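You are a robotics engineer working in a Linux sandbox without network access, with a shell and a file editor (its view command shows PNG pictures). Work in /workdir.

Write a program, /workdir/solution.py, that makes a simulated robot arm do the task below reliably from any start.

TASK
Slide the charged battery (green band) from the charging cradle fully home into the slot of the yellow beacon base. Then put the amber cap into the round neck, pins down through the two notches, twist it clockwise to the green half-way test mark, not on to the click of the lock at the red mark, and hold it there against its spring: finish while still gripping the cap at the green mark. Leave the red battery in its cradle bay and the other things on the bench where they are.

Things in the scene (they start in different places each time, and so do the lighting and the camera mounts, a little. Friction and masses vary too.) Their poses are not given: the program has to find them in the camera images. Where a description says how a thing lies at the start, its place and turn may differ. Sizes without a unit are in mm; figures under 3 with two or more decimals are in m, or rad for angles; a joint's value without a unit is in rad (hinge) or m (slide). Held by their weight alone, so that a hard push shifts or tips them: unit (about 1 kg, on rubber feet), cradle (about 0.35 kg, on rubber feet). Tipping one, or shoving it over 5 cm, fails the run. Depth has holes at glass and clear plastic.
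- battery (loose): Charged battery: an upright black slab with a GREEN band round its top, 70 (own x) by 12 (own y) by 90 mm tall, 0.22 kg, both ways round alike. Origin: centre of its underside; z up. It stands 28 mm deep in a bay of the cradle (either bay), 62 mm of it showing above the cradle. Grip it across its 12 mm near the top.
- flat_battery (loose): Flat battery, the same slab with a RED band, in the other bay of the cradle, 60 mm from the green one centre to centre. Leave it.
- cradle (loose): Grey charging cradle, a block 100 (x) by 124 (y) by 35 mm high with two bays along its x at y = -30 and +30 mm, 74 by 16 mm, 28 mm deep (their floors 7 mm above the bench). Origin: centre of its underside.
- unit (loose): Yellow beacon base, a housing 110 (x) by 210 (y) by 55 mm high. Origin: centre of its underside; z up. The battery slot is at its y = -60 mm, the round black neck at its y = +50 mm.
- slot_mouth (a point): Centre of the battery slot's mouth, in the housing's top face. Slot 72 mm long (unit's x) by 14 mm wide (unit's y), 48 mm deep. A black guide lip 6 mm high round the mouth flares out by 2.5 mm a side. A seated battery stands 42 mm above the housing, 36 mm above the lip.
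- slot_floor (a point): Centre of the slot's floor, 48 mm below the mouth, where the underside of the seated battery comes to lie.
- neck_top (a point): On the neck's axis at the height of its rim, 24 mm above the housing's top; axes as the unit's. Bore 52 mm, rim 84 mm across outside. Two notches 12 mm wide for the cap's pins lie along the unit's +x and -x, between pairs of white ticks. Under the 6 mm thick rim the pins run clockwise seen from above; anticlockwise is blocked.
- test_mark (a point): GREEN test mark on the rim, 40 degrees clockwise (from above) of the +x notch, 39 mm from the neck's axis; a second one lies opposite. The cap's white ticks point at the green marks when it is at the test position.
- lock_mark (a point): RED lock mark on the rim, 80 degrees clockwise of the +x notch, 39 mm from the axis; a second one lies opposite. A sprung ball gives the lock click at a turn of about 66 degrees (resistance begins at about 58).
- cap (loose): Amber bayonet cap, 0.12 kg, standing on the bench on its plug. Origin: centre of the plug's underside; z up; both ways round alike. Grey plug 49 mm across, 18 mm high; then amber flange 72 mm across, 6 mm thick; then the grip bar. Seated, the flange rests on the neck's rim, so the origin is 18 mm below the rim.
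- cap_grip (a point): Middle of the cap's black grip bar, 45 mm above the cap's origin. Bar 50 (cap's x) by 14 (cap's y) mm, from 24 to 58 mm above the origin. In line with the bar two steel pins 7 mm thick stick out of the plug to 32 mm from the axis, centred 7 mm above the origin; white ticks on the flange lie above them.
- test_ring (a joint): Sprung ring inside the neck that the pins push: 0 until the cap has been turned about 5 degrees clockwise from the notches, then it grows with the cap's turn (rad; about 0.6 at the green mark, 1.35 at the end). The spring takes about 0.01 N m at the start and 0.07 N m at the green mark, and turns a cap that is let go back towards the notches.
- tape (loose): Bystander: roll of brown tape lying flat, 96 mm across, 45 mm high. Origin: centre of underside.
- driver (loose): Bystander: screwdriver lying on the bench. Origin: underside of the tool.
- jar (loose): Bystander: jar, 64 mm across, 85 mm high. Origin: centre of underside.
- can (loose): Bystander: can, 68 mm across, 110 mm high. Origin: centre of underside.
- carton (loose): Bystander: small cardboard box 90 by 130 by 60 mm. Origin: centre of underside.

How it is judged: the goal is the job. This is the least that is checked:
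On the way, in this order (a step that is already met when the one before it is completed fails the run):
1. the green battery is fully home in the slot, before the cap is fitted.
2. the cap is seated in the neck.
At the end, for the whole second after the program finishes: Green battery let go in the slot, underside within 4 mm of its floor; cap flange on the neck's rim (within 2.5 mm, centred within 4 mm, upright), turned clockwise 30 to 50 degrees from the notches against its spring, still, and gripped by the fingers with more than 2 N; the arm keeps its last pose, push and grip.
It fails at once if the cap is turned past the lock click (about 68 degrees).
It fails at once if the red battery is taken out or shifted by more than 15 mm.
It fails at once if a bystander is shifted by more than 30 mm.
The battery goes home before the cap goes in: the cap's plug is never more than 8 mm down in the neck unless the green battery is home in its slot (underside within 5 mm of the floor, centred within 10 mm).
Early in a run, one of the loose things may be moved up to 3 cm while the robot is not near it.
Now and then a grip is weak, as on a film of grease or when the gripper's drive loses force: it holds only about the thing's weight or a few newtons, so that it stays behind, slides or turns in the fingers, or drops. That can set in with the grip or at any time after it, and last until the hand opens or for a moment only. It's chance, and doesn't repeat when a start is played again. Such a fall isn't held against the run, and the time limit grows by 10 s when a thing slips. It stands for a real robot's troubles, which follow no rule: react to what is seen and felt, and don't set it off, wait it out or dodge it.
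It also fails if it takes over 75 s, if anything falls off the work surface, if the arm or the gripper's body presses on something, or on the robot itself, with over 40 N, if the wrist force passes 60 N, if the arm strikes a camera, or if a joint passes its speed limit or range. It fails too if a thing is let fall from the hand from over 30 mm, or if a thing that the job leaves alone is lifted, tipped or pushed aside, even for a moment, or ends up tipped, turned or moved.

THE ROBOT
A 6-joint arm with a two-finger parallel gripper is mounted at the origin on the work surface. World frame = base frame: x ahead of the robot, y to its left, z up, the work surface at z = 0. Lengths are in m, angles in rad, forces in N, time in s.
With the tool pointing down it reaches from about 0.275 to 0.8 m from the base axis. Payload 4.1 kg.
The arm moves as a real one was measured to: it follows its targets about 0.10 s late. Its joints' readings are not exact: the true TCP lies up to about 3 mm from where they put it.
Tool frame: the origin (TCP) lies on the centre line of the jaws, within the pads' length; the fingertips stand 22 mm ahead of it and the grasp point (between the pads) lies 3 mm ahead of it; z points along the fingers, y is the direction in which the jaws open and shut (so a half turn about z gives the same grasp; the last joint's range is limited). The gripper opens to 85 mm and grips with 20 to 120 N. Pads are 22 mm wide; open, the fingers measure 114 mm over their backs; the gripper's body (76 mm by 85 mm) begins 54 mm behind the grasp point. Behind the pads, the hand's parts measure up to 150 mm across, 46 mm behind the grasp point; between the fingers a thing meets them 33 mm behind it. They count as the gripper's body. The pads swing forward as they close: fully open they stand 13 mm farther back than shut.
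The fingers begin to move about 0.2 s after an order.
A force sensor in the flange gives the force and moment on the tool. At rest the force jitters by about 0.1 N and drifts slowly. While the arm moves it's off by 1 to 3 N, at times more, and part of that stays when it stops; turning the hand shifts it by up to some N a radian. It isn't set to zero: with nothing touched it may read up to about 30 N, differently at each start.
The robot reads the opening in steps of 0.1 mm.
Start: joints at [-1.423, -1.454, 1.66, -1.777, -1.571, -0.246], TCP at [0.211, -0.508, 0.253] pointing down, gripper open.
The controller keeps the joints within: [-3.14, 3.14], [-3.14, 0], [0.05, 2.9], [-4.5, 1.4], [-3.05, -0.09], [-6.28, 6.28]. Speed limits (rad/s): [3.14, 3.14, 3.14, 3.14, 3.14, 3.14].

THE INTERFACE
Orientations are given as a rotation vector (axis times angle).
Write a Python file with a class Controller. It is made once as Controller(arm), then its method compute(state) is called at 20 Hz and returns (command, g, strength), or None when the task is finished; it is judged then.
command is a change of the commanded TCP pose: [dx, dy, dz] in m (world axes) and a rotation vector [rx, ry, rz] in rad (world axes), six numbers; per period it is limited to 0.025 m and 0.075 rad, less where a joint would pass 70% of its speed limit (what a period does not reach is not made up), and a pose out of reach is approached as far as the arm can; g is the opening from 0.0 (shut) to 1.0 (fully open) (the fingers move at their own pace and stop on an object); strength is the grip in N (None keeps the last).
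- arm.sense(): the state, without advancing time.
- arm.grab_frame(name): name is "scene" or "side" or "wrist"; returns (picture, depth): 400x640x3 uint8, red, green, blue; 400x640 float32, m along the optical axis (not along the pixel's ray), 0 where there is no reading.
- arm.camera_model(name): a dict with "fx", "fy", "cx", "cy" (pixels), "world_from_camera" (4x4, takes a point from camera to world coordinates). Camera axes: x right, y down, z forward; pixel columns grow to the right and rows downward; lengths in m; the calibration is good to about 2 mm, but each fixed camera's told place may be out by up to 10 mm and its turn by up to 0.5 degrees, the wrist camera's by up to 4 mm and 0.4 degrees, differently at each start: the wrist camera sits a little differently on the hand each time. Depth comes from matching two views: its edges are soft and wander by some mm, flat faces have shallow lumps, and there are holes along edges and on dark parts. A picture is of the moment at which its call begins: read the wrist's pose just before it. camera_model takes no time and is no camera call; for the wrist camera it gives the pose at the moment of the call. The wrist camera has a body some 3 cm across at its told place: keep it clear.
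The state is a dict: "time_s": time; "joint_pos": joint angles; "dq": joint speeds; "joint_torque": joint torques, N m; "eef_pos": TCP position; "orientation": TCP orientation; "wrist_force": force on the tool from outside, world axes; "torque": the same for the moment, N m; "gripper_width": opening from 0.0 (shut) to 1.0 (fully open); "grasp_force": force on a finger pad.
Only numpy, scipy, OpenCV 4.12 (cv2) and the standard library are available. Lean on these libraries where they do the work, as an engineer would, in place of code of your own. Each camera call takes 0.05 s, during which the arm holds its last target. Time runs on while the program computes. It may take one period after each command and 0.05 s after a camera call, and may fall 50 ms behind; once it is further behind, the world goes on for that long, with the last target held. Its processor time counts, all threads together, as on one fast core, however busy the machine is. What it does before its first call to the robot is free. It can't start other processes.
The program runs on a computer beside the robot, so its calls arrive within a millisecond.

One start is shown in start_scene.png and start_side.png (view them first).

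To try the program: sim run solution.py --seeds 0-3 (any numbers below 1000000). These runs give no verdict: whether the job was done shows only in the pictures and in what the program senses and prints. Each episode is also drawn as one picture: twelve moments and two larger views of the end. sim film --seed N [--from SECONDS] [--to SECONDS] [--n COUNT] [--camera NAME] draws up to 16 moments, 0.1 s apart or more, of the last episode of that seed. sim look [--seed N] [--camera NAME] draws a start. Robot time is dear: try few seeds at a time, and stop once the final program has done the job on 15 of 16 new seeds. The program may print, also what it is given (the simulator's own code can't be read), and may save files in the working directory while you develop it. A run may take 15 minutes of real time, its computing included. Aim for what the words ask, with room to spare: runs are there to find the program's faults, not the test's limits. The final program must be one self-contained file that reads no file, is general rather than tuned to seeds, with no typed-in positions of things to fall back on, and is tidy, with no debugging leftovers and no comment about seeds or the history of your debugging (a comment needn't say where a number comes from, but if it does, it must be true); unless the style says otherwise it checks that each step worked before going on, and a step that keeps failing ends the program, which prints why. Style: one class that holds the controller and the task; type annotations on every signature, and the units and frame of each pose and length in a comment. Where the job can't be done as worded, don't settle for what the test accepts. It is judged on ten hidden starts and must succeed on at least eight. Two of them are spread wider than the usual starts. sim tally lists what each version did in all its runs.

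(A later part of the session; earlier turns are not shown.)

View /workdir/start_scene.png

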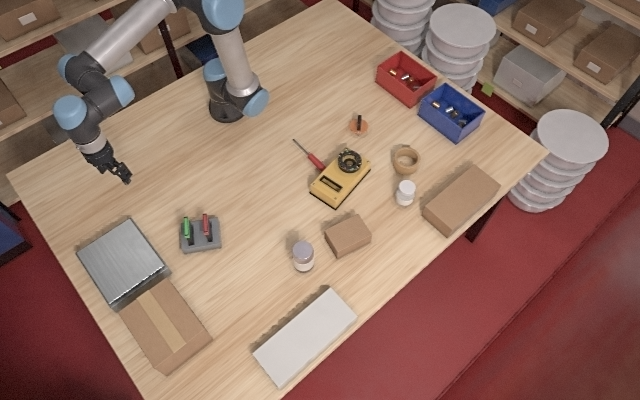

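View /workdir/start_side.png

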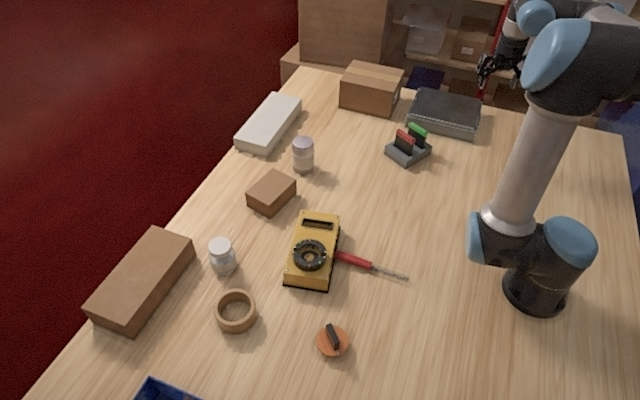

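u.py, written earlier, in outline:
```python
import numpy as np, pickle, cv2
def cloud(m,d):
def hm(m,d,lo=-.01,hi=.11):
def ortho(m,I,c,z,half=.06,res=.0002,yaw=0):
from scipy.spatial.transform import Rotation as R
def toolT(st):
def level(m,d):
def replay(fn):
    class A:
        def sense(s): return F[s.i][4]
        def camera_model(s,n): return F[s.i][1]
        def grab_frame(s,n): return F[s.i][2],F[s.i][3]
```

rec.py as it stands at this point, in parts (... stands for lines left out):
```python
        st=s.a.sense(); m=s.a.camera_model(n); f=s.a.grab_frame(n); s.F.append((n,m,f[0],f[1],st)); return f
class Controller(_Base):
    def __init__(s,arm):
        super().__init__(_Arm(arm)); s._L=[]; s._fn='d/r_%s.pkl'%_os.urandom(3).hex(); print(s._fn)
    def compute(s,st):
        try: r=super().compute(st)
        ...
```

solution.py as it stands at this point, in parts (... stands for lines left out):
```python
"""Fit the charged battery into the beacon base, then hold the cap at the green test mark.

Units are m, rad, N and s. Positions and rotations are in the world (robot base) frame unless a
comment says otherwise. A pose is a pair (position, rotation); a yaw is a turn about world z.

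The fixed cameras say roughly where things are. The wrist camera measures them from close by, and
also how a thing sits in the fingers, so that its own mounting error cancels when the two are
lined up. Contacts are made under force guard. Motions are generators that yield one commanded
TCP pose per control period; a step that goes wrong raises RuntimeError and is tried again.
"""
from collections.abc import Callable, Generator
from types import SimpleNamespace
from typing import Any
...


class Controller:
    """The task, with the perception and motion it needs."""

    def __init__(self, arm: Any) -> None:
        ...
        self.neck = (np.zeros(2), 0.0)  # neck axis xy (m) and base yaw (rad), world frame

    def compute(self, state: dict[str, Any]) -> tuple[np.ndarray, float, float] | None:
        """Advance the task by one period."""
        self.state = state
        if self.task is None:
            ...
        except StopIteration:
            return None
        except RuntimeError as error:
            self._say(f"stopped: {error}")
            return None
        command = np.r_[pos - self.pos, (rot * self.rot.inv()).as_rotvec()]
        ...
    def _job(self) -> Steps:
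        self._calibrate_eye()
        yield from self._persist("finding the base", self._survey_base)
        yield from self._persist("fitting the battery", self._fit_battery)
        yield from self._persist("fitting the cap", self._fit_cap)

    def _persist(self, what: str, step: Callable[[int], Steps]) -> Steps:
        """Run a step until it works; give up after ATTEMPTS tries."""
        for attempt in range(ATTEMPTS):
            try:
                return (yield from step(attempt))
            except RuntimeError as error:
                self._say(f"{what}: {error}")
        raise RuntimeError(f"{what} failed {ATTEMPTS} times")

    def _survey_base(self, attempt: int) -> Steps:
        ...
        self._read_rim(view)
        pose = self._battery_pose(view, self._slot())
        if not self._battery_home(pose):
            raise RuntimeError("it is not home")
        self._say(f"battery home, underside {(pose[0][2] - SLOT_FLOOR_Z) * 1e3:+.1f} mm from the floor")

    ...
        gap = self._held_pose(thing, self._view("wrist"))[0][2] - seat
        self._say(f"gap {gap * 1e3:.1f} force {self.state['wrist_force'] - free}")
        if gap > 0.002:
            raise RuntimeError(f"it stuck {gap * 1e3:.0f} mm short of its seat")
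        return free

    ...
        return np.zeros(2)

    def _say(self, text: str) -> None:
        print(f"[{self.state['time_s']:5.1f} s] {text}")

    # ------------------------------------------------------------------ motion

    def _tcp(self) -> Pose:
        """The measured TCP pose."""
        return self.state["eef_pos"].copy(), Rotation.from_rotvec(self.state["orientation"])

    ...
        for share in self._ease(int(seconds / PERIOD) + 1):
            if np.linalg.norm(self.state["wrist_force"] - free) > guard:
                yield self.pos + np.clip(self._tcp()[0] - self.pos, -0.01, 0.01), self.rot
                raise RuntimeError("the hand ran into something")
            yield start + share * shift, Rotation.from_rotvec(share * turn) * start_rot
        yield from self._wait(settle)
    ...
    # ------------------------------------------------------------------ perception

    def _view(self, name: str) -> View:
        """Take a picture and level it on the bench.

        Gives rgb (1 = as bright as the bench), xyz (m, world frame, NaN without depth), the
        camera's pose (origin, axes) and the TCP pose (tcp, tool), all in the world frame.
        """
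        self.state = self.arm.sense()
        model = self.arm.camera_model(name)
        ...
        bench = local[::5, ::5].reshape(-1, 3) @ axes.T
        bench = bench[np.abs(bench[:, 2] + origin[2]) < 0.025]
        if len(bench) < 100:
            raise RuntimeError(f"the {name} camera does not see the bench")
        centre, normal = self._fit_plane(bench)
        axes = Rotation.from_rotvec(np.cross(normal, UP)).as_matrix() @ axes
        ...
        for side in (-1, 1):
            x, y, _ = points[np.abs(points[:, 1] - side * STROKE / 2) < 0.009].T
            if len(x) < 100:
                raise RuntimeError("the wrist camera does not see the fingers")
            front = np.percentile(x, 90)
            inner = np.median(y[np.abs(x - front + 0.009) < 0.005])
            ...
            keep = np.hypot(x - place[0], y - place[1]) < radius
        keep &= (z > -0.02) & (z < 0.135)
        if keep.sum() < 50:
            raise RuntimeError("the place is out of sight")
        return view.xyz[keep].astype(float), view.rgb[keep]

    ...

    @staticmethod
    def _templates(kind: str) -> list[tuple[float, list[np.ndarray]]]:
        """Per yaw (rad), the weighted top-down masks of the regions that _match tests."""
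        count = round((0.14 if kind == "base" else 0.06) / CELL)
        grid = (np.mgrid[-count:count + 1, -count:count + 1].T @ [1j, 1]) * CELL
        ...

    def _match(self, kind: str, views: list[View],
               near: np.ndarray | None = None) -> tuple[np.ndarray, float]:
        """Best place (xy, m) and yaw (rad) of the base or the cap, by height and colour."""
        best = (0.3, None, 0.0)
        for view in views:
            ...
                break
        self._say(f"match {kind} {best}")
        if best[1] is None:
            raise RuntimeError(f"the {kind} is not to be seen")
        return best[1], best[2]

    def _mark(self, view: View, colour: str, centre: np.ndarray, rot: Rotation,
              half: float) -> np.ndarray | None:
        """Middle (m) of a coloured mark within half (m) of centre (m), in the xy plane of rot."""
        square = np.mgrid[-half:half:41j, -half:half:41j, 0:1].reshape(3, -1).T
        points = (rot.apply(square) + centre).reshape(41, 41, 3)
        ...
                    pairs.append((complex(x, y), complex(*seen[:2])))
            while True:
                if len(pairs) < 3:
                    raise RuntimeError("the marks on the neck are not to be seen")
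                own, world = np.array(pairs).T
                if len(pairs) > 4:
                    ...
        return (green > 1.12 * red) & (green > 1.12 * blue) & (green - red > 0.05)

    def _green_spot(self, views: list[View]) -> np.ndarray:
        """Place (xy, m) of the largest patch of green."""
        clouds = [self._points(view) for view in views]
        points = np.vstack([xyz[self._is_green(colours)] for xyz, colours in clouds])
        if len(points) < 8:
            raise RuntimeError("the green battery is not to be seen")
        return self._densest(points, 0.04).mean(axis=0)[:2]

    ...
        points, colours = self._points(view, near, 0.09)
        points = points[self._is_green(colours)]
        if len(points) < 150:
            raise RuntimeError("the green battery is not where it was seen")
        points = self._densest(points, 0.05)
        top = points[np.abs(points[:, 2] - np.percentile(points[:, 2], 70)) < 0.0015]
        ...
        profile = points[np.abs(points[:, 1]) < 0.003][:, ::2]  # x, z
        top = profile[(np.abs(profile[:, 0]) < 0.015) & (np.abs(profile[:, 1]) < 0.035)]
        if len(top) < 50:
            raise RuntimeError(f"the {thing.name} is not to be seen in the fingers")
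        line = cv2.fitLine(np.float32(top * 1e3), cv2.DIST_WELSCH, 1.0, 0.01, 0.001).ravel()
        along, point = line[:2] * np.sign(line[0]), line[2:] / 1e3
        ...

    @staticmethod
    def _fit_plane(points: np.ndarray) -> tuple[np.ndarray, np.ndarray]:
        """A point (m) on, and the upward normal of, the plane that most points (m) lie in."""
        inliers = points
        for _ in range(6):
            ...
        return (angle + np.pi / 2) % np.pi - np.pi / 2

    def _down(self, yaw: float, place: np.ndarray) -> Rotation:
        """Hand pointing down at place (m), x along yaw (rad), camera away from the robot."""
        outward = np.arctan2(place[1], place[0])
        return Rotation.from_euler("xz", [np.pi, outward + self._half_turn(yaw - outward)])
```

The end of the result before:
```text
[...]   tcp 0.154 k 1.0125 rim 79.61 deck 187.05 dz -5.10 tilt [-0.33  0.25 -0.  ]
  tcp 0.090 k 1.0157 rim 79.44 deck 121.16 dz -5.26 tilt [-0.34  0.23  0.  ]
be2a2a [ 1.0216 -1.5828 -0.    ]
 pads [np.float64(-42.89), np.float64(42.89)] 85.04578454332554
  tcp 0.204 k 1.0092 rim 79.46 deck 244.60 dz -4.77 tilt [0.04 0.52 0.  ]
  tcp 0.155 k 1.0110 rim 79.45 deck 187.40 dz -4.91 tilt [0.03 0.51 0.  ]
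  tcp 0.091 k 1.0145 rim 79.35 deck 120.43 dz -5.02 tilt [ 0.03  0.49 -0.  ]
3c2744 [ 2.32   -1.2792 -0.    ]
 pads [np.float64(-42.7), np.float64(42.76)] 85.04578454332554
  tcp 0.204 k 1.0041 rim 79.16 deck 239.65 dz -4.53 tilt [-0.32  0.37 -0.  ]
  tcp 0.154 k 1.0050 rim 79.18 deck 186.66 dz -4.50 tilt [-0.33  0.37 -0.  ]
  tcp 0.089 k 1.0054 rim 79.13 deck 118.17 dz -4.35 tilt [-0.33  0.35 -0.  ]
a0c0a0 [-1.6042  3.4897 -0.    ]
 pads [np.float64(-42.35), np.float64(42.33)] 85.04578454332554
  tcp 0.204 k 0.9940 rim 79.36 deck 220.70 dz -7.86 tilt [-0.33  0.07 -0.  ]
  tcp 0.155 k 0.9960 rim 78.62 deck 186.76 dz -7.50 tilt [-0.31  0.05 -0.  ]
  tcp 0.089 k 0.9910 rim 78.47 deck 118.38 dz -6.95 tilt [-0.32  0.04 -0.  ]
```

```bash
cd /workdir; cat > solution.py <<'E'
"""Fit the charged battery into the beacon base, then hold the cap at the green test mark.

Units are m, rad, N and s. Positions and rotations are in the world (robot base) frame unless a
comment says otherwise. A pose is a pair (position, rotation); a yaw is a turn about world z.

The fixed cameras say roughly where things are. The wrist camera measures them from close by, and
also how a thing sits in the fingers, so that its own mounting error cancels when the two are
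lined up. Contacts are made under force control. Motions are generators that yield one commanded
TCP pose per control period; a step that goes wrong raises RuntimeError and is tried again from
what is then seen.
"""
from collections.abc import Callable, Generator
from itertools import product
from types import SimpleNamespace
from typing import Any

import cv2
import numpy as np
from scipy.spatial import KDTree
from scipy.spatial.transform import Rotation

Pose = tuple[np.ndarray, Rotation]  # position (m) and rotation
Steps = Generator[Pose, None, Any]  # commanded TCP poses, world frame
Thing = SimpleNamespace  # BATTERY or CAP
View = SimpleNamespace  # a camera frame, see Controller._view

PERIOD = 0.05  # s
ATTEMPTS = 6
UP = np.array([0.0, 0.0, 1.0])  # z axis
FLIP = Rotation.from_euler("x", np.pi)  # between an upright thing's frame and the tool frame
HALF_TURN = Rotation.from_euler("z", np.pi)

# Hand: m, tool frame.
STROKE = 0.085  # full opening
NARROW = 0.036  # an opening that passes between the two batteries
PAD_HALF_WIDTH = 0.011
WRIST_BACK = 0.27  # from the TCP back to the arm's wrist, roughly
HAND_BOXES = np.array([  # (lowest, highest corner): open fingers, knuckles, body, camera
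    [[-0.015, -0.059, -0.040], [0.015, 0.059, 0.012]],
    [[-0.022, -0.078, -0.080], [0.022, 0.078, -0.030]],
    [[-0.044, -0.048, -0.260], [0.044, 0.048, -0.048]],
    [[0.040, -0.045, -0.150], [0.100, 0.030, -0.095]],
])
GRIP_FORCE = 60.0  # N
SEAT_FORCE = 5.0  # N, push on a seated thing

# Battery and cap: m, own frames (origin at the centre of the underside). The gripped slab has a
# length, a thickness and a top; hold is the TCP's height on it. Mouth and seat are world heights:
# where the origin enters the base and where it comes to lie; it may stop short of that by slack.
BATTERY = Thing(name="battery", length=0.070, thickness=0.012, top=0.090, hold=0.082,
                mouth=0.061, seat=0.007, slack=0.020)
CAP = Thing(name="cap", length=0.050, thickness=0.014, top=0.058, hold=0.052,
            mouth=0.079, seat=0.061, slack=0.002)
FLANGE_TOP = 0.024
TICK_RADIUS = 0.031  # middle of the white tick on the flange

# Base: m, its own frame (origin at the centre of the underside).
DECK_Z, RIM_Z, MARK_Z = 0.055, 0.079, 0.0795
NECK_Y, SLOT_Y = 0.050, -0.060
TEST_TURN = np.radians(40.0)  # clockwise from the notches
RIM_MARKS = [("white", x, y) for x in (-0.0384, 0.0384) for y in (-0.0085, 0.0085)] + [
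    (colour, 0.039 * np.cos(np.radians(angle)), 0.039 * np.sin(np.radians(angle)))
    for colour, angle in (("green", -40), ("green", 140), ("red", -80), ("red", 100))
]  # (colour, x, y) from the neck's axis

# Search and travel: m, world frame.
REACH = (0.25, 0.83)  # from the robot's axis
CELL = 0.005  # of the top-down maps
CLEAR_Z = 0.122  # a carried thing's underside passes over the tallest bystander
TRAVEL_Z = 0.170  # TCP height of the empty hand


class Controller:
    """The task, with the perception and motion it needs."""

    def __init__(self, arm: Any) -> None:
        cv2.setNumThreads(1)
        self.arm = arm
        self.templates = {"base": self._templates("base"), "cap": self._templates("cap")}
        self.task: Steps | None = None
        self.state: dict[str, Any] = {}
        self.pos, self.rot = np.zeros(3), Rotation.identity()  # commanded TCP pose, m, world
        self.parking = (self.pos, self.rot)  # start pose, out of the cameras' way, m, world
        self.opening = STROKE  # commanded, m
        self.free = np.zeros(3)  # wrist force read with nothing touched, N, world axes
        self.eye_shift = np.zeros(3)  # correction of the wrist camera's place, m, tool frame
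        self.depth_gain = 1.0  # correction of the wrist camera's depth
        self.neck, self.base_yaw = np.zeros(2), 0.0  # neck's axis (xy, m) and rad, world
        self.cap_last_held: np.ndarray | None = None  # xy, m, world
        self.jams = 0  # insertions that stuck since the last one that went home

    def compute(self, state: dict[str, Any]) -> tuple[np.ndarray, float, float] | None:
        """Advance the task by one period."""
        self.state = state
        if self.task is None:
            self.pos, self.rot = self.parking = self._tcp()
            self.task = self._job()
        if self.cap_last_held is not None and self._gripping(CAP.thickness):
            self.cap_last_held = state["eef_pos"][:2].copy()
        try:
            pos, rot = next(self.task)
        except StopIteration:
            return None
        except RuntimeError as error:
            self._say(f"stopped: {error}")
            return None
        command = np.r_[pos - self.pos, (rot * self.rot.inv()).as_rotvec()]
        self.pos, self.rot = pos, rot
        return command, self.opening / STROKE, GRIP_FORCE

    # ------------------------------------------------------------------ the task

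    def _job(self) -> Steps:
        yield from self._persist("getting ready", self._get_ready)
        yield from self._persist("fitting the battery", self._fit_battery)
        yield from self._persist("fitting the cap", self._fit_cap)

    def _persist(self, what: str, step: Callable[[], Steps]) -> Steps:
        """Run a step until it works; give up after ATTEMPTS tries."""
        for _ in range(ATTEMPTS):
            try:
                return (yield from step())
            except RuntimeError as error:
                self._say(f"{what}: {error}")
        raise RuntimeError(f"{what} failed {ATTEMPTS} times")

    def _get_ready(self) -> Steps:
        yield from self._wait(PERIOD)
        self._calibrate_eye()
        self._find_base(self._fixed_views())

    def _fit_battery(self) -> Steps:
        if not self._gripping(BATTERY.thickness):
            pose = yield from self._search(self._find_battery)
            if self._seated(BATTERY, pose):
                return
            yield from self._grip(BATTERY, pose)
            yield from self._ease_out(BATTERY)
        yield from self._carry(BATTERY)
        view = self._view("wrist")
        self._find_base([view], self.neck)
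        self._read_rim(view)
        yield from self._insert(BATTERY, view)
        yield from self._let_go()
        view = self._view("wrist")
        self._read_rim(view)
        pose = self._battery_pose(view, self._socket(BATTERY))
        if not self._seated(BATTERY, pose):
            raise RuntimeError("it is not home")
        self._say(f"battery home: {(pose[0][2] - BATTERY.seat) * 1e3:+.1f} mm from the floor")

    def _fit_cap(self) -> Steps:
        seated = False
        if not self._gripping(CAP.thickness):
            pose = yield from self._search(self._find_cap)
            seated = self._seated(CAP, pose)
            yield from self._grip(CAP, pose)
            self.cap_last_held = self.pos[:2]
            if not seated:
                yield from self._ease_out(CAP)
        if not seated:
            yield from self._carry(CAP)
            yield from self._insert(CAP, self._view("wrist"))
        try:
            yield from self._twist_to(TEST_TURN)
            yield from self._wait(0.3)
            self._check_cap()
        except RuntimeError:
            yield from self._twist_to(0.0)
            yield from self._let_go()
            raise

    def _check_cap(self) -> None:
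        """Make sure that the cap is seated, at the green mark and firmly gripped."""
        view = self._view("wrist")
        self._read_rim(view)
        pos, rot = self._held_pose(CAP, view)
        tick = self._mark(view, "white", pos + rot.apply([TICK_RADIUS, 0.0, FLANGE_TOP]), rot, 0.007)
        x, y = self._heading(self._yaw(rot)) if tick is None else tick[:2] - self.neck
        turn = self._wrap(self.base_yaw - np.arctan2(y, x), np.pi)
        grip = self.state["grasp_force"]
        report = (f"cap turned {np.degrees(turn):.1f} deg, {(pos[2] - CAP.seat) * 1e3:+.1f} mm from"
                  f" its seat, {np.linalg.norm(pos[:2] - self.neck) * 1e3:.1f} mm off centre,"
                  f" gripped with {grip:.0f} N")
        if (not self._seated(CAP, (pos, rot)) or abs(turn - TEST_TURN) > np.radians(5.0)
                or grip < GRIP_FORCE / 2):
            raise RuntimeError(report)
        self._say(f"done: {report}")

    def _search(self, find: Callable[[], Steps]) -> Steps:
        """Look for a thing with the hand empty, a second time with the arm out of the way."""
        yield from self._let_go()
        try:
            return (yield from find())
        except RuntimeError as error:
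            self._say(f"{error}; looking again")
        yield from self._let_go()
        yield from self._move(*self.parking)
        return (yield from find())

    def _find_battery(self) -> Steps:
        """Look for the green battery, and stand it up if it has fallen; returns its pose."""
        place = self._green_spot(self._fixed_views())
        for _ in range(3):
            yield from self._travel(place, np.arctan2(place[1], place[0]))
            view = self._view("wrist")
            pose = self._battery_pose(view, place)
            if self._lean(pose[1]) < np.radians(40.0):
                yield from self._hover(BATTERY, pose)
                return self._battery_pose(self._view("wrist"), pose[0][:2])
            self._say("the battery has fallen over")
            place = yield from self._right_battery(view, pose)
        raise RuntimeError("the battery will not stand")

    def _find_cap(self) -> Steps:
        """Look for the cap, on the bench or else where it was lost; returns its pose."""
        try:
            place, yaw = self._match("cap", self._fixed_views())
        except RuntimeError:
            if self.cap_last_held is None:
                raise
            place, yaw = self.cap_last_held, self.base_yaw
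        yield from self._travel(place, yaw)
        pose = self._cap_pose(self._view("wrist"), place)
        yield from self._hover(CAP, pose)
        return self._cap_pose(self._view("wrist"), pose[0][:2])

    def _hover(self, thing: Thing, pose: Pose) -> Steps:
        """Bring the hand, pointing down, close above a thing's top for a better look."""
        top = pose[0] + pose[1].apply(thing.top * UP)
        self.opening = NARROW
        yield from self._move(top + 0.045 * UP, self._down(self._yaw(pose[1]), top))

    def _grip(self, thing: Thing, pose: Pose) -> Steps:
        """Come down along a thing's axis and grip it across its thickness."""
        pos, rot = pose
        axis = rot.apply(UP)
        grip = pos + thing.hold * axis
        hands = sorted((rot * FLIP, rot * FLIP * HALF_TURN),
                       key=lambda hand: (hand * self.rot.inv()).magnitude())
        if self._lean(rot) > np.radians(15.0):
            points, _ = self._points(self._view("wrist"), pos[:2], 0.3)
            others = points[np.linalg.norm(points - (pos + 0.6 * thing.top * axis), axis=1) > 0.05]
            hands = [hand for hand in hands if self._has_room(others, grip, hand)]
            if not hands:
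                raise RuntimeError(f"the hand cannot get at the {thing.name} as it lies")
            yield from self._move(grip + 0.04 * axis + 0.08 * UP, hands[0], settle=0.0)
        yield from self._move(grip + 0.035 * axis, hands[0], settle=0.0)
        yield from self._move(grip, speed=0.1, settle=0.1, guard=12.0)
        self.free = self.state["wrist_force"].copy()
        yield from self._close()
        if not self._gripping(thing.thickness) or self.state["grasp_force"] < GRIP_FORCE / 2:
            yield from self._let_go()
            raise RuntimeError(f"the fingers have no firm hold of the {thing.name}")

    def _ease_out(self, thing: Thing) -> Steps:
        """Lift the gripped thing a little along its axis and see that it comes along."""
        before = self._held_pose(thing, self._view("wrist"))[0] - self.state["eef_pos"]
        yield from self._move(self.pos - self.rot.apply(0.012 * UP), settle=0.1)
        after = self._held_pose(thing, self._view("wrist"))[0] - self.state["eef_pos"]
        if np.linalg.norm(after - before) > 0.003:
            yield from self._let_go()
            raise RuntimeError(f"the {thing.name} slides in the fingers")

    def _carry(self, thing: Thing) -> Steps:
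        """Lift the held thing clear of everything and take it over its socket."""
        if self._lean(self.rot * FLIP) > np.radians(2.0):
            yield from self._move(self.pos - self.rot.apply(0.02 * UP), settle=0.0)
        yield from self._move(np.r_[self.pos[:2], CLEAR_Z + thing.hold], accel=0.8, settle=0.0)
        view = self._view("wrist")
        hang = np.linalg.norm(view.tcp - self._held_pose(thing, view)[0])
        if hang > thing.hold + 0.005:
            yield from self._move(np.r_[self.pos[:2], CLEAR_Z + hang], accel=0.8, settle=0.0)
        place = self._socket(thing)
        yield from self._move(np.r_[place, self.pos[2]], self._down(self.base_yaw, place))
        self._require_grip(thing.thickness)

    def _line_up(self, thing: Thing, view: View, gap: float) -> Steps:
        """Hold the thing upright and square to the base, gap (m) above its socket's mouth."""
        pos, rot = self._held_pose(thing, view)
        yaw = self._yaw(rot) + self._wrap(self.base_yaw - self._yaw(rot), np.pi)
        turn = Rotation.from_rotvec(yaw * UP) * rot.inv()
        probe = 0.0012 * self._heading(2.4 * self.jams) if self.jams else 0.0  # m, after a jam
        goal = np.r_[self._socket(thing) + probe, thing.mouth + gap]
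        yield from self._move(goal + turn.apply(view.tcp - pos), turn * view.tool, guard=12.0)

    def _insert(self, thing: Thing, view: View) -> Steps:
        """Line the held thing up, first by the given view, and lower it on to its seat."""
        yield from self._line_up(thing, view, 0.012)
        view = self._view("wrist")
        self._read_rim(view)
        yield from self._line_up(thing, view, 0.004)
        self.free = self.state["wrist_force"].copy()
        yield from self._press(thing.mouth + 0.004 - thing.seat, careful=0.015)
        gap = self._held_pose(thing, self._view("wrist"))[0][2] - thing.seat
        if gap > thing.slack:
            self.jams += 1
            raise RuntimeError(f"it stuck {gap * 1e3:.0f} mm short of its seat")
        self.jams = 0

    def _twist_to(self, turn: float) -> Steps:
        """Turn the hand to turn (rad) clockwise of the notches, with a light push on the seat."""
        start = self.rot
        angle = self._wrap(self.base_yaw - turn - self._yaw(start), np.pi)
        for share in np.r_[self._ease(abs(angle) / 0.5), np.ones(6)]:
            yield self._yielded(SEAT_FORCE), Rotation.from_rotvec(share * angle * UP) * start

    def _socket(self, thing: Thing) -> np.ndarray:
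        """Where a thing goes into the base: xy, m."""
        offset = SLOT_Y - NECK_Y if thing is BATTERY else 0.0
        return self.neck + offset * self._heading(self.base_yaw + np.pi / 2)

    def _seated(self, thing: Thing, pose: Pose) -> bool:
        return bool(np.linalg.norm(pose[0][:2] - self._socket(thing)) < 0.004
                    and abs(pose[0][2] - thing.seat) < 0.002)

    def _say(self, text: str) -> None:
        print(f"[{self.state['time_s']:5.1f} s] {text}")

    # ------------------------------------------------------------------ a fallen battery

    def _right_battery(self, view: View, pose: Pose) -> Steps:
        """Take the lying battery across its width and set it down in a free place (returned: xy, m).

        With the hand slanted 45 degrees one way for taking it and the other way for setting it
        down, it comes to stand. Where there is no room for that it is only moved, still lying.
        """
        pos, rot = pose
        grip, hand, slanted = self._plan_side_grip(view, pose)
        held = (hand.inv().apply(pos - grip), hand.inv() * rot)  # battery's pose, m, tool frame
        goal, goal_hand = self._plan_set_down(held, slanted, self._bearing(hand, grip))
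        self.opening = STROKE
        yield from self._swing_to(grip, hand)
        yield from self._move(grip + 0.008 * UP, speed=0.15)
        self.free = self.state["wrist_force"].copy()
        yield from self._press(0.014, careful=0.014)
        yield from self._move(self._tcp()[0] + 0.0055 * UP)  # the pads swing forward as they close
        held_z = self.pos[2] - grip[2]
        yield from self._close()
        self._require_grip(BATTERY.length)
        yield from self._swing_to(goal, goal_hand)
        self._require_grip(BATTERY.length)
        yield from self._move(goal + (0.008 + (0.0 if slanted else held_z)) * UP, speed=0.15)
        self.free = self.state["wrist_force"].copy()
        yield from self._press(0.012, careful=0.012)
        yield from self._let_go(STROKE)
        return (goal + goal_hand.apply(held[0] + held[1].apply(BATTERY.top * UP)))[:2]

    def _plan_side_grip(self, view: View, pose: Pose) -> tuple[np.ndarray, Rotation, bool]:
        """A TCP pose (m) with room for the hand on the lying battery, and whether it is slanted."""
        pos, rot = pose
        points, _ = self._points(view, pos[:2], 0.3)
        own = rot.inv().apply(points - pos) - BATTERY.top / 2 * UP  # m, from the battery's middle
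        others = points[(np.abs(own) > [0.041, 0.014, 0.052]).any(axis=1)]
        # In the battery's frame, +y facing up: slant (rad) and the TCP's y and z (m).
        grips = [(np.pi / 4, 0.013, 0.080)] + [(0.0, 0.010, z) for z in (0.045, 0.060, 0.030, 0.075)]
        for (slant, y, z), side in product(grips, (1, -1)):
            hand = rot * Rotation.from_euler("zx", [side * np.pi / 2, np.pi / 2 + slant])
            grip = pos + rot.apply([0.0, y, z])
            if self._has_room(others, grip, hand):
                return grip, hand, slant > 0.0
        raise RuntimeError("the hand cannot get at the battery as it lies")

    def _plan_set_down(self, held: Pose, standing: bool, bearing: float) -> Pose:
        """A TCP pose (m) that puts the battery (held: its pose in the tool frame) on free bench.

        The hand's bearing (rad) changes little if it is to stand; else it is laid to be stood up.
        """
        points = np.vstack([self._points(view)[0] for view in self._fixed_views()])[::3]
        clutter = points[points[:, 2] > 0.018]
        spots = np.array([radius * self._heading(angle) for radius, angle
                          in product(np.arange(0.40, 0.66, 0.03), np.arange(-1.0, 1.01, 0.06))])
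        room = KDTree(clutter[:, :2]).query(spots)[0]
        merit = np.minimum(room, 0.14) - 0.1 * np.linalg.norm(spots - self.pos[:2], axis=1)
        rest = Rotation.identity() if standing else Rotation.from_euler("x", np.pi / 2)
        middle = (BATTERY.top if standing else BATTERY.thickness) / 2 * UP
        for index in np.argsort(-merit)[:20]:
            if room[index] < 0.08:
                continue
            spot = spots[index]
            rots = [Rotation.from_rotvec((np.arctan2(spot[1], spot[0]) + yaw) * UP) * rest
                    for yaw in np.arange(0.0, 2 * np.pi, np.pi / 4 if standing else np.pi)]
            for rot in sorted(rots, key=lambda r: abs(self._bearing(r * held[1].inv(), spot) - bearing)):
                hand = rot * held[1].inv()
                tcp = np.r_[spot, 0.0] + middle - rot.apply(BATTERY.top / 2 * UP) - hand.apply(held[0])
                if self._has_room(clutter, tcp, hand):
                    return tcp, hand
        raise RuntimeError("there is no free place on the bench for the battery")

    def _has_room(self, points: np.ndarray, tcp: np.ndarray, hand: Rotation) -> bool:
        """Whether the arm can lower the open hand to a pose (m) past the points (m) and the bench."""
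        wrist = tcp - hand.apply(WRIST_BACK * UP)
        corners = np.array([corner for box in HAND_BOXES[1:] for corner in product(*box.T)])
        if (not 0.30 < np.hypot(*wrist[:2]) < 0.76 or abs(self._bearing(hand, tcp)) > 2.8
                or self._lean(hand * FLIP) > np.radians(62.0)
                or (tcp + hand.apply(corners))[:, 2].min() < 0.003):
            return False
        points = points[(points[:, 2] > 0.008) & (np.linalg.norm(points - tcp, axis=1) < 0.25)][::2]
        for height in np.arange(0.0, 0.12, 0.02):
            own = hand.inv().apply(points - tcp - height * UP)[:, None]  # m, tool frame
            if ((own > HAND_BOXES[:, 0]) & (own < HAND_BOXES[:, 1])).all(axis=2).sum() > 5:
                return False
        return True

    def _swing_to(self, tcp: np.ndarray, hand: Rotation) -> Steps:
        """Go high above a TCP pose (m): rise, point down, travel and turn, then slant."""
        height = CLEAR_Z + BATTERY.top if self.opening == 0.0 else TRAVEL_Z
        yield from self._move(np.r_[self.pos[:2], height], accel=0.8, settle=0.0)
        yield from self._move(self.pos, self._upright(self.rot), settle=0.0)
        if abs(self._bearing(hand, tcp) - self._bearing(self.rot, self.pos)) > 2.5:
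            yield from self._move(self.pos, self._down(np.arctan2(*self.pos[1::-1]), self.pos))
        yield from self._move(np.r_[tcp[:2], height], self._upright(hand), settle=0.0)
        yield from self._move(self.pos, hand)

    # ------------------------------------------------------------------ motion

    def _tcp(self) -> Pose:
        """The measured TCP pose."""
        return self.state["eef_pos"].copy(), Rotation.from_rotvec(self.state["orientation"])

    def _wait(self, seconds: float) -> Steps:
        for _ in range(round(seconds / PERIOD)):
            yield self.pos, self.rot

    def _move(self, pos: np.ndarray, rot: Rotation | None = None, speed: float = 0.4,
              accel: float = 1.5, settle: float = 0.25, guard: float = 25.0) -> Steps:
        """Move the TCP on a line to pos (m) and rot; back off if the force changes by guard (N)."""
        start, start_rot, force = self.pos, self.rot, self.state["wrist_force"].copy()
        shift = pos - start
        turn = np.zeros(3) if rot is None else (rot * start_rot.inv()).as_rotvec()
        length, angle = np.linalg.norm(shift), np.linalg.norm(turn)
        seconds = max(np.pi / 2 * max(length / speed, angle / 1.2),
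                      np.pi * np.sqrt(max(length / accel, angle / 8.0) / 2))
        for share in np.r_[self._ease(seconds), np.ones(round(settle / PERIOD))]:
            if np.linalg.norm(self.state["wrist_force"] - force) > guard:
                back = self._tcp()[0] - 0.002 * shift / max(length, 0.002) - self.pos
                yield self.pos + np.clip(back, -0.014, 0.014), self.rot
                raise RuntimeError("the hand ran into something")
            yield start + share * shift, Rotation.from_rotvec(share * turn) * start_rot
        reached, reached_rot = self._tcp()
        if settle >= 0.25 and (np.linalg.norm(reached - self.pos) > 0.004
                               or (reached_rot * self.rot.inv()).magnitude() > 0.02):
            self.pos, self.rot = reached, reached_rot
            raise RuntimeError("the arm did not reach its goal")

    def _travel(self, place: np.ndarray, yaw: float) -> Steps:
        """Take the empty hand, pointing down, over place (xy, m), its x along yaw (rad)."""
        if self._lean(self.rot * FLIP) > 0.2:
            yield from self._move(self.pos, self._upright(self.rot), settle=0.0)
        height = TRAVEL_Z + (0.03 if np.linalg.norm(place - self.neck) < 0.15 else 0.0)
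        yield from self._move(np.r_[place, height], self._down(yaw, place))

    def _yielded(self, push: float) -> np.ndarray:
        """The next TCP position (m) that gives way sideways and tends to a downward push (N)."""
        force = self.state["wrist_force"] - self.free
        side = np.linalg.norm(force[:2])
        give = force[:2] / max(side, 1.0) * np.clip((side - 1.5) * 2e-5, 0.0, 2e-4)
        return self.pos + np.r_[give, np.clip((force[2] - push) * 1.2e-5, -1e-4, 4e-4)]

    def _press(self, depth: float, careful: float) -> Steps:
        """Lower the TCP until it stalls, which is expected after depth (m), and push lightly.

        It goes slowly for the first careful (m) and near the end, and gives way to what it meets.
        """
        start, trail = self.pos[2], []
        while (gone := start - self.pos[2]) < depth + 0.004:
            trail.append(gone)
            pushing = self.state["wrist_force"][2] - self.free[2] > 4.0
            if pushing and (gone > depth - 0.002 or len(trail) > 12 and gone - trail[-12] < 0.0002):
                break
            pos = self._yielded(2.5 * SEAT_FORCE)
            if not pushing:
                speed = 0.007 if gone > depth - 0.005 else 0.012 if gone < careful else 0.035
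                pos[2] = self.pos[2] - speed * PERIOD
            yield pos, self.rot
        for _ in range(8):
            yield self._yielded(SEAT_FORCE), self.rot

    def _close(self) -> Steps:
        """Shut the fingers until they stop."""
        self.opening = 0.0
        yield from self._wait(0.3)
        for _ in range(20):
            width = self.state["gripper_width"]
            yield from self._wait(0.1)
            if abs(self.state["gripper_width"] - width) < 0.003:
                return

    def _let_go(self, opening: float = NARROW) -> Steps:
        """Open the fingers to opening (m) if they are shut, and rise clear."""
        if self.opening == 0.0:
            self.opening = STROKE if self.state["gripper_width"] * STROKE > NARROW else opening
            yield from self._wait(0.5)
        if self.pos[2] < TRAVEL_Z - 0.001:
            yield from self._move(np.r_[self.pos[:2], TRAVEL_Z])

    def _gripping(self, width: float) -> bool:
        """Whether the fingers are shut on something of that width (m)."""
        return self.opening == 0.0 and abs(self.state["gripper_width"] * STROKE - width) < 0.005

    def _require_grip(self, width: float) -> None:
        if not self._gripping(width):
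            raise RuntimeError("it has slipped out of the fingers")

    # ------------------------------------------------------------------ cameras

    def _view(self, name: str) -> View:
        """Take a picture and level it on the bench.

        Gives rgb (1 = as bright as the bench), xyz (m, NaN without depth), the camera's pose
        (origin, axes) and the TCP pose (tcp, tool), all in the world frame.
        """
        self.state = self.arm.sense()
        model = self.arm.camera_model(name)
        rgb, depth = self.arm.grab_frame(name)
        tcp, tool = self._tcp()
        mount = np.array(model["world_from_camera"])
        axes, origin, pivot = mount[:3, :3], mount[:3, 3], mount[:3, 3]
        if name == "wrist":
            depth, origin, pivot = depth * self.depth_gain, origin + tool.apply(self.eye_shift), tcp
        row, col = np.indices(depth.shape, np.float32)
        local = np.dstack([(col - model["cx"]) / model["fx"] * depth,  # m, camera frame
                           (row - model["cy"]) / model["fy"] * depth, depth]).astype(np.float32)
        local[depth <= 0] = np.nan
        bench = local[::5, ::5].reshape(-1, 3) @ axes.T
        bench = bench[np.abs(bench[:, 2] + origin[2]) < 0.025]
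        if len(bench) < 100:
            raise RuntimeError(f"the {name} camera does not see the bench")
        centre, normal = self._fit_plane(bench)
        level = Rotation.from_rotvec(np.cross(normal, UP)).as_matrix()
        axes, origin = level @ axes, pivot + level @ (origin - pivot)
        origin[2] = -centre @ normal
        xyz = local @ axes.T.astype(np.float32) + origin.astype(np.float32)
        light = np.median(rgb[::5, ::5][np.abs(xyz[::5, ::5, 2]) < 0.01].mean(axis=1))
        return View(rgb=rgb.astype(np.float32) / np.float32(light), xyz=xyz, model=model,
                    origin=origin, axes=axes, tcp=tcp, tool=tool)

    def _fixed_views(self) -> list[View]:
        return [self._view("side"), self._view("scene")]

    def _calibrate_eye(self) -> None:
        """Correct the wrist camera's place and depth from where it sees the open finger pads."""
        self.eye_shift, self.depth_gain = np.zeros(3), 1.0
        view = self._view("wrist")
        points = view.tool.inv().apply(view.xyz[view.xyz[..., 2] > 0] - view.tcp)  # m, tool frame
        points = points[(np.abs(points[:, 2] + 0.010) < 0.008) & (np.abs(points[:, 0]) < 0.02)]
        corners = np.zeros((2, 3))  # m, tool frame: where each pad's inner face meets its front
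        for side, corner in zip((-1, 1), corners):
            x, y, _ = points[np.abs(points[:, 1] - side * STROKE / 2) < 0.009].T
            if len(x) < 100:
                raise RuntimeError("the wrist camera does not see the fingers")
            front = np.percentile(x, 90)
            corner[1] = np.median(y[np.abs(x - front + 0.009) < 0.005])
            corner[0] = np.median(x[(np.abs(side * (y - corner[1]) - 0.0035) < 0.0015)
                                    & (x > front - 0.004)])
        gain = self.state["gripper_width"] * STROKE / (corners[1, 1] - corners[0, 1])
        eye = view.tool.inv().apply(view.origin - view.tcp)
        shift = [PAD_HALF_WIDTH, 0.0] - (eye + gain * (corners.mean(axis=0) - eye))[:2]
        if not (abs(gain - 1.0) < 0.04 and np.linalg.norm(shift) < 0.01):
            raise RuntimeError("the fingers are not where the wrist camera should see them")
        self.eye_shift, self.depth_gain = np.r_[shift, 0.0], float(gain)

    @staticmethod
    def _points(view: View, place: np.ndarray | None = None,
                radius: float = 0.0) -> tuple[np.ndarray, np.ndarray]:
        """Points (m) and colours below the hand: within radius (m) of place (xy, m), or in reach."""
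        x, y, z = np.moveaxis(view.xyz, -1, 0)
        if place is None:
            keep = (np.hypot(x, y) > REACH[0]) & (np.hypot(x, y) < REACH[1]) & (x > 0.0)
        else:
            keep = np.hypot(x - place[0], y - place[1]) < radius
        keep &= (z > -0.02) & (z < min(view.tcp[2] - 0.03, 0.16))
        if keep.sum() < 50:
            raise RuntimeError("the place is out of sight")
        return view.xyz[keep].astype(float), view.rgb[keep]

    @staticmethod
    def _sample(view: View, points: np.ndarray, image: np.ndarray) -> np.ndarray:
        """An image's values where a grid of points (m) appears in the view."""
        x, y, z = np.moveaxis((points - view.origin) @ view.axes, -1, 0)
        model = view.model
        return cv2.remap(image, (x / z * model["fx"] + model["cx"]).astype(np.float32),
                         (y / z * model["fy"] + model["cy"]).astype(np.float32), cv2.INTER_LINEAR)

    # ------------------------------------------------------------------ finding things

    @staticmethod
    def _templates(kind: str) -> list[tuple[float, list[np.ndarray]]]:
        """Per yaw (rad), the weighted top-down masks of the regions that _match tests."""
        count = round((0.14 if kind == "base" else 0.06) / CELL)
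        grid = (np.mgrid[-count:count + 1, -count:count + 1].T @ [1j, 1]) * CELL
        templates = []
        for yaw in np.radians(np.arange(0, 360, 6) if kind == "base" else np.arange(0, 180, 10)):
            own = grid * np.exp(-1j * yaw)  # x + iy, m, the thing's own frame
            x, y = np.abs(own.real), own.imag
            if kind == "base":
                edge, neck = np.maximum(x - 0.055, np.abs(y) - 0.105), np.abs(own - 1j * NECK_Y)
                slot = np.maximum(x - 0.040, np.abs(y - SLOT_Y) - 0.011)
                regions = [(0.35, (edge < -0.003) & (neck > 0.046) & (slot > 0.004)),
                           (0.30, (neck > 0.027) & (neck < 0.042)), (0.15, slot < 0.0),
                           (0.20, (edge > 0.008) & (edge < 0.020))]
            else:
                bar, ring = np.maximum(x - 0.025, np.abs(y) - 0.007), np.abs(own)
                regions = [(0.4, (ring < 0.035) & (bar > 0.002)), (0.3, bar < 0.0),
                           (0.3, (ring > 0.042) & (ring < 0.055))]
            templates.append((yaw, [np.float32(w * m / m.sum()) for w, m in regions]))
        return templates

    def _match(self, kind: str, views: list[View],
               near: np.ndarray | None = None) -> tuple[np.ndarray, float]:
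        """Best place (xy, m) and yaw (rad) of the base or the cap, by height and colour."""
        best, found = 0.4, None
        for view in views:
            points, colours = self._points(view, near, 0.22)
            z, (red, green, blue), light = points[:, 2], colours.T, colours.mean(axis=1)
            if kind == "base":
                deck = np.abs(z - DECK_Z) < 0.012
                tests = [deck * (0.4 + 0.3 * (green > 1.2 * blue) + 0.3 * (light > 0.5)),
                         (np.abs(z - RIM_Z) < 0.015) * (0.7 + 0.3 * (light < 0.7)),
                         (z > 0.01) & (light < 0.7), ~deck]
            else:
                tests = [(np.abs(z - 0.028) < 0.016) & (red > 1.15 * green) & (red < 2.2 * green),
                         (np.abs(z - 0.048) < 0.020) & (light < 0.8), z < 0.014]
            corner = points[:, :2].min(axis=0)
            cells = ((points[:, :2] - corner) / CELL).astype(int)
            shape = cells.max(axis=0) + 1
            index = np.ravel_multi_index(cells.T, shape)
            counts = np.maximum(np.bincount(index, minlength=shape.prod()), 1)
            layers = [np.float32(np.bincount(index, 2.0 * test - 1.0, shape.prod()) / counts)
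                      .reshape(shape) for test in tests]
            for yaw, masks in self.templates[kind]:
                scores = sum(cv2.filter2D(layer, -1, mask, borderType=cv2.BORDER_CONSTANT)
                             for layer, mask in zip(layers, masks))
                _, score, _, (col, row) = cv2.minMaxLoc(scores)
                if score > best:
                    best, found = score, (corner + (np.array([row, col]) + 0.5) * CELL, yaw)
            if best > 0.65:
                break
        if found is None:
            raise RuntimeError(f"the {kind} is not to be seen")
        return found

    def _find_base(self, views: list[View], near: np.ndarray | None = None) -> None:
        """Find the base to a few mm, around near (xy, m) or anywhere in reach."""
        centre, self.base_yaw = self._match("base", views, near)
        self.neck = centre + NECK_Y * self._heading(self.base_yaw + np.pi / 2)

    def _mark(self, view: View, colour: str, centre: np.ndarray, rot: Rotation,
              half: float) -> np.ndarray | None:
        """Middle (m) of a coloured mark within half (m) of centre (m), in the xy plane of rot."""
        square = np.mgrid[-half:half:41j, -half:half:41j, 0:1].reshape(3, -1).T
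        points = (rot.apply(square) + centre).reshape(41, 41, 3)
        red, green, blue = cv2.split(self._sample(view, points, view.rgb))
        value = {"white": 2 * blue - red, "green": green - np.maximum(red, blue),
                 "red": red - green - np.abs(green - blue)}[colour]
        ground, peak = np.median(value), value.max()
        weight = np.maximum(value - (ground + peak) / 2, 0.0)
        heights = self._sample(view, points, np.ascontiguousarray(view.xyz[..., 2]))
        if peak - ground < 0.08 or (heights[weight > 0] > centre[2] + 0.012).any():
            return None
        return np.average(points.reshape(-1, 3), axis=0, weights=weight.ravel())

    def _read_rim(self, view: View) -> None:
        """Refine the neck's place, and with enough of them the yaw, from the marks on its rim."""
        centre, yaw = complex(*self.neck), self.base_yaw
        for half in (0.007, 0.005, 0.0045):
            pairs = []  # x + iy, m: in the base's frame, and as seen in the world frame
            for colour, x, y in RIM_MARKS:
                guess = centre + complex(x, y) * np.exp(1j * yaw)
                seen = self._mark(view, colour, np.array([guess.real, guess.imag, MARK_Z]),
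                                  Rotation.from_rotvec(yaw * UP), half)
                if seen is not None:
                    pairs.append((complex(x, y), complex(*seen[:2])))
            while True:
                if len(pairs) < 2:
                    raise RuntimeError("the marks on the neck are not to be seen")
                own, world = np.array(pairs).T
                if len(pairs) > 3 and np.std(own) > 0.033:
                    yaw = np.angle(np.vdot(own - own.mean(), world - world.mean()))
                centres = world - own * np.exp(1j * yaw)
                centre = centres.mean()
                misfit = np.abs(centres - centre)
                if misfit.max() < half / 6:
                    break
                del pairs[misfit.argmax()]
        self.neck, self.base_yaw = np.array([centre.real, centre.imag]), float(yaw)

    @staticmethod
    def _is_green(colours: np.ndarray) -> np.ndarray:
        red, green, blue = colours.T
        return (green > 1.12 * red) & (green > 1.12 * blue) & (green - red > 0.05)

    def _green_spot(self, views: list[View]) -> np.ndarray:
        """Place (xy, m) of the largest patch of green."""
        clouds = [self._points(view) for view in views]
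        points = np.vstack([xyz[self._is_green(colours)] for xyz, colours in clouds])
        if len(points) < 12:
            raise RuntimeError("the green battery is not to be seen")
        return self._densest(points, 0.04).mean(axis=0)[:2]

    def _battery_pose(self, view: View, near: np.ndarray) -> Pose:
        """Pose of the battery whose band is near a place (xy, m); if it lies, its +y faces up."""
        points, colours = self._points(view, near, 0.18)
        band = points[self._is_green(colours) & (np.linalg.norm(points[:, :2] - near, axis=1) < 0.1)]
        if len(band) < 250:
            raise RuntimeError("the green battery is not where it was seen")
        band = self._densest(band, 0.05)
        lying = self._lying_pose(band, points[colours.mean(axis=1) < 0.8], view)
        if lying is not None:
            return lying
        height = band[:, 2] - np.percentile(band[:, 2], 70)
        centre, normal = self._fit_plane(band[height > -0.004])
        if normal[2] > np.cos(np.radians(5.0)):
            centre, normal = np.median(band[np.abs(height) < 0.0015], axis=0), UP
        pose = self._slab_pose(BATTERY, band[np.abs((band - centre) @ normal) < 0.0015], normal)
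        if pose is None or pose[0][2] < -0.01:
            raise RuntimeError("the battery's pose is not clear")
        return pose

    def _lying_pose(self, band: np.ndarray, dark: np.ndarray, view: View) -> Pose | None:
        """The battery's pose, if its broad face shows among the dark points beside the band (m)."""
        centre = band.mean(axis=0)
        across = np.linalg.eigh(np.cov(band.T))[1][:, 2]
        offsets = dark - centre
        offsets -= np.outer(sideways := offsets @ across, across)
        span = np.linalg.norm(offsets, axis=1)
        face = dark[(np.abs(sideways) < 0.028) & (span > 0.015) & (span < 0.065)]
        rays = (face - centre) - np.outer((face - centre) @ across, across)
        if len(face) < 500:
            return None
        body = self._densest(rays / np.linalg.norm(rays, axis=1)[:, None], 0.15).mean(axis=0)
        face = face[np.linalg.norm(np.cross(rays, body), axis=1) < 0.006]
        if len(face) < 500 or np.std((face - centre) @ body) < 0.010:
            return None
        middle, normal = self._fit_plane(face)
        if normal[2] < 0.6 or abs((centre - middle) @ normal) > 0.006:
            return None
        band = band[np.abs((band - middle) @ normal) < 0.002]
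        if len(band) < 100:
            return None
        axis = np.cross(np.linalg.eigh(np.cov(band.T))[1][:, 2], normal)
        axis *= -np.sign(axis @ body) / np.linalg.norm(axis)
        rot = Rotation.from_matrix(np.c_[np.cross(normal, axis), normal, axis])
        low, high = np.percentile(rot.inv().apply(band - middle), [2, 98], axis=0)
        origin = [(low[0] + high[0]) / 2, -BATTERY.thickness / 2, high[2] - BATTERY.top]
        return middle + rot.apply(origin), rot

    def _cap_pose(self, view: View, near: np.ndarray) -> Pose:
        """Pose of the cap near a place (xy, m): an amber disc with the bar's top above it."""
        points, colours = self._points(view, near, 0.2)
        red, green, blue = colours.T
        amber = points[(points[:, 2] > 0.012) & (red > 1.15 * green) & (red < 2.2 * green)
                       & (red - green > green - blue)]
        for _ in range(8):
            if len(amber) < 300:
                break
            flange = self._densest(amber, 0.04, near)
            centre, normal = self._fit_plane(flange)
            normal = UP if normal[2] > np.cos(np.radians(4.0)) else normal
            height = (points - centre) @ normal - (CAP.top - FLANGE_TOP)
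            top = points[(np.abs(height) < 0.003)
                         & (np.linalg.norm(np.cross(points - centre, normal), axis=1) < 0.04)]
            pose = self._slab_pose(CAP, top, normal)
            if pose is not None:
                return pose
            amber = amber[np.linalg.norm(amber - flange.mean(axis=0), axis=1) > 0.05]
        raise RuntimeError("the cap is not where it was looked for")

    def _slab_pose(self, thing: Thing, top: np.ndarray, normal: np.ndarray) -> Pose | None:
        """Pose of a thing from points (m) on its oblong top, or None if they do not fit it."""
        if len(top) < 100:
            return None
        top = self._densest(top, 0.6 * thing.length)
        across = np.cross(normal, np.linalg.eigh(np.cov(top.T))[1][:, 2])
        across /= np.linalg.norm(across)
        rot = Rotation.from_matrix(np.c_[np.cross(across, normal), across, normal])
        own = rot.inv().apply(top)
        low, high = np.percentile(own, [2, 98], axis=0)
        length, width, _ = high - low
        if not (0.7 < length / thing.length < 1.1 and 0.4 < width / thing.thickness < 1.4):
            return None
        return rot.apply(np.r_[(low + high)[:2] / 2, np.median(own[:, 2]) - thing.top]), rot

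    def _held_pose(self, thing: Thing, view: View) -> Pose:
        """Pose of the thing in the fingers, from its top and the end that faces the camera."""
        self._require_grip(thing.thickness)
        close = np.linalg.norm(view.xyz - view.tcp.astype(np.float32), axis=2) < 0.08
        points = view.tool.inv().apply(view.xyz[close] - view.tcp)  # m, tool frame
        profile = points[np.abs(points[:, 1]) < 0.003][:, ::2]  # x and z between the pads
        top = profile[(np.abs(profile[:, 0]) < 0.015) & (np.abs(profile[:, 1]) < 0.035)]
        if len(top) < 50:
            raise RuntimeError(f"the {thing.name} is not to be seen in the fingers")
        line = cv2.fitLine(np.float32(top * 1e3), cv2.DIST_WELSCH, 1.0, 0.01, 0.001).ravel()
        along, point = line[:2] * np.sign(line[0]), line[2:] / 1e3
        down = np.array([-along[1], along[0]])
        ahead, below = (profile - point) @ along, (profile - point) @ down
        end = np.percentile(ahead[np.abs(below) < 0.0015], 99)
        face = (below > 0.005) & (below < 0.025) & (np.abs(ahead - end) < 0.002)
        if face.sum() > 20:
            end = np.median(ahead[face])
        x, z = point + (end - thing.length / 2) * along + thing.top * down
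        pos = view.tcp + view.tool.apply([x, 0.0, z])
        rot = view.tool * Rotation.from_euler("y", -np.arctan2(along[1], along[0])) * FLIP
        if thing is CAP:
            guess = pos + rot.apply([TICK_RADIUS, 0.0, FLANGE_TOP])
            tick = self._mark(view, "white", guess, rot, 0.0055)
            if tick is not None:
                pos += np.clip(tick - guess, -0.001, 0.001)
        return pos, rot

    # ------------------------------------------------------------------ geometry

    @staticmethod
    def _fit_plane(points: np.ndarray) -> tuple[np.ndarray, np.ndarray]:
        """A point (m) on, and the upward normal of, the plane that most points (m) lie in."""
        inliers = points
        for _ in range(6):
            centre = inliers.mean(axis=0)
            normal = np.linalg.eigh(np.cov(inliers.T))[1][:, 0]
            distance = np.abs((points - centre) @ normal)
            inliers = points[distance <= 3.0 * np.median(distance)]
        return centre, normal * np.sign(normal[2])

    @staticmethod
    def _densest(points: np.ndarray, radius: float, near: np.ndarray | None = None) -> np.ndarray:
        """The points (m) in the fullest ball of that radius (m), favouring a place near (xy, m)."""
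        tree, seeds = KDTree(points), points[::len(points) // 100 + 1]
        merit = tree.query_ball_point(seeds, radius, return_length=True).astype(float)
        if near is not None:
            merit /= 0.03 + np.linalg.norm(seeds[:, :2] - near, axis=1)
        centre = points[tree.query_ball_point(seeds[merit.argmax()], radius)].mean(axis=0)
        return points[tree.query_ball_point(centre, radius)]

    @staticmethod
    def _ease(seconds: float) -> np.ndarray:
        """Per period, the share done of a smooth move from rest to rest."""
        return 0.5 - 0.5 * np.cos(np.linspace(0.0, np.pi, int(seconds / PERIOD) + 2)[1:])

    @staticmethod
    def _heading(yaw: float) -> np.ndarray:
        return np.array([np.cos(yaw), np.sin(yaw)])

    @staticmethod
    def _wrap(angle: float, period: float) -> float:
        """The angle (rad) brought nearest to zero by whole periods (rad)."""
        return (angle + period / 2) % period - period / 2

    @staticmethod
    def _yaw(rot: Rotation) -> float:
        """Direction (rad) of a frame's x axis seen from above."""
        x, y, _ = rot.apply([1.0, 0.0, 0.0])
        return float(np.arctan2(y, x))

    @staticmethod
    def _lean(rot: Rotation) -> float:
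        """Angle (rad) of a frame's z axis from the vertical."""
        return float(np.arccos(np.clip(rot.apply(UP)[2], -1.0, 1.0)))

    @staticmethod
    def _upright(hand: Rotation) -> Rotation:
        """The nearest hand rotation that points straight down."""
        return Rotation.align_vectors([-UP], [hand.apply(UP)])[0] * hand

    def _bearing(self, hand: Rotation, place: np.ndarray) -> float:
        """The hand's yaw (rad) at place (m), counted from its camera facing away from the robot."""
        return self._wrap(self._yaw(self._upright(hand)) - np.arctan2(place[1], place[0]), 2 * np.pi)

    def _down(self, yaw: float, place: np.ndarray) -> Rotation:
        """Hand pointing down at place (m), x along yaw (rad), camera away from the robot."""
        outward = np.arctan2(place[1], place[0])
        return Rotation.from_rotvec((outward + self._wrap(yaw - outward, np.pi)) * UP) * FLIP
E
cat > off.py <<'E'
from u import *
from solution import *
import glob,time,sys
np.set_printoptions(precision=1)
for fn in ['d/r_%s.pkl'%a for a in 'eaf1ef a883f7 16bc99 be2a2a 3c2744 a0c0a0'.split()]:
    C,V,F,L=replay(fn); print(fn,C.eye_shift*1e3,round(C.depth_gain,4))
    fixed=[V(i) for i in (1,2)]; C._find_base(fixed); g=C._green_spot(fixed); print(' coarse',C.neck*1e3,np.degrees(C.base_yaw),g*1e3)
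    for i in (5,6):
        v=V(i);t=time.process_time();p,r=C._battery_pose(v,g);print(' bat',p*1e3,r.as_euler('xyz',True),round(time.process_time()-t,2))
    C._find_base([V(9)],C.neck)
    for i in (9,10,11,12,20,21,22):
        if i<len(F) and (i<12 or 'eaf' not in fn): C._read_rim(V(i)); print(' neck',i,C.neck*1e3,round(np.degrees(C.base_yaw),2))
    if 'eaf' in fn: continue
    print(' seated',C._battery_pose(V(12),C._socket(BATTERY))[0]*1e3,C._socket(BATTERY)*1e3)
    c,_=C._match('cap',[V(13),V(14)])
    for i in (15,16):
        v=V(i);t=time.process_time();p,r=C._cap_pose(v,c);print(' cap',p*1e3,r.as_euler('xyz',True),round(time.process_time()-t,2))
    C.arm.i=22;C._check_cap()
E
python3 off.py
```

```text
d/r_eaf1ef.pkl [1.9 2.8 0. ] 1.0077
 coarse [663.   50.8] 348.0 [ 497.1 -282.8]
 bat [ 496.9 -276.6    8.2] [  -5.3    0.1 -171.5] 0.02
 bat [ 499.3 -283.5    7.8] [   0.     0.  -171.5] 0.03
 neck 9 [655.1  53.7] -12.18
 neck 10 [655.2  53.7] -12.21
 neck 11 [655.3  53.8] -12.18
d/r_a883f7.pkl [ 2.5 -0.7  0. ] 0.999
 coarse [552.4  91.8] 6.000000000000001 [ 388.7 -420. ]
 bat [ 388.4 -414.3    7.4] [   0.     0.  -178.6] 0.02
 bat [ 391.  -413.5    7.5] [  0.   0. 180.] 0.02
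 neck 9 [549.6  74.2] 6.55
 neck 10 [549.8  74. ] 6.55
 neck 11 [549.9  74.1] 6.59
 neck 12 [549.7  74.1] 6.57
 neck 20 [549.5  74.5] 6.57
 neck 21 [549.6  74.6] 6.57
Traceback (most recent call last):
  File "/workdir/off.py", line 12, in <module>
    if i<len(F) and (i<12 or 'eaf' not in fn): C._read_rim(V(i)); print(' neck',i,C.neck*1e3,round(np.degrees(C.base_yaw),2))
                                               ~~~~~~~~~~~^^^^^^
  File "/workdir/solution.py", line 676, in _read_rim
    raise RuntimeError("the marks on the neck are not to be seen")
RuntimeError: the marks on the neck are not to be seen
```

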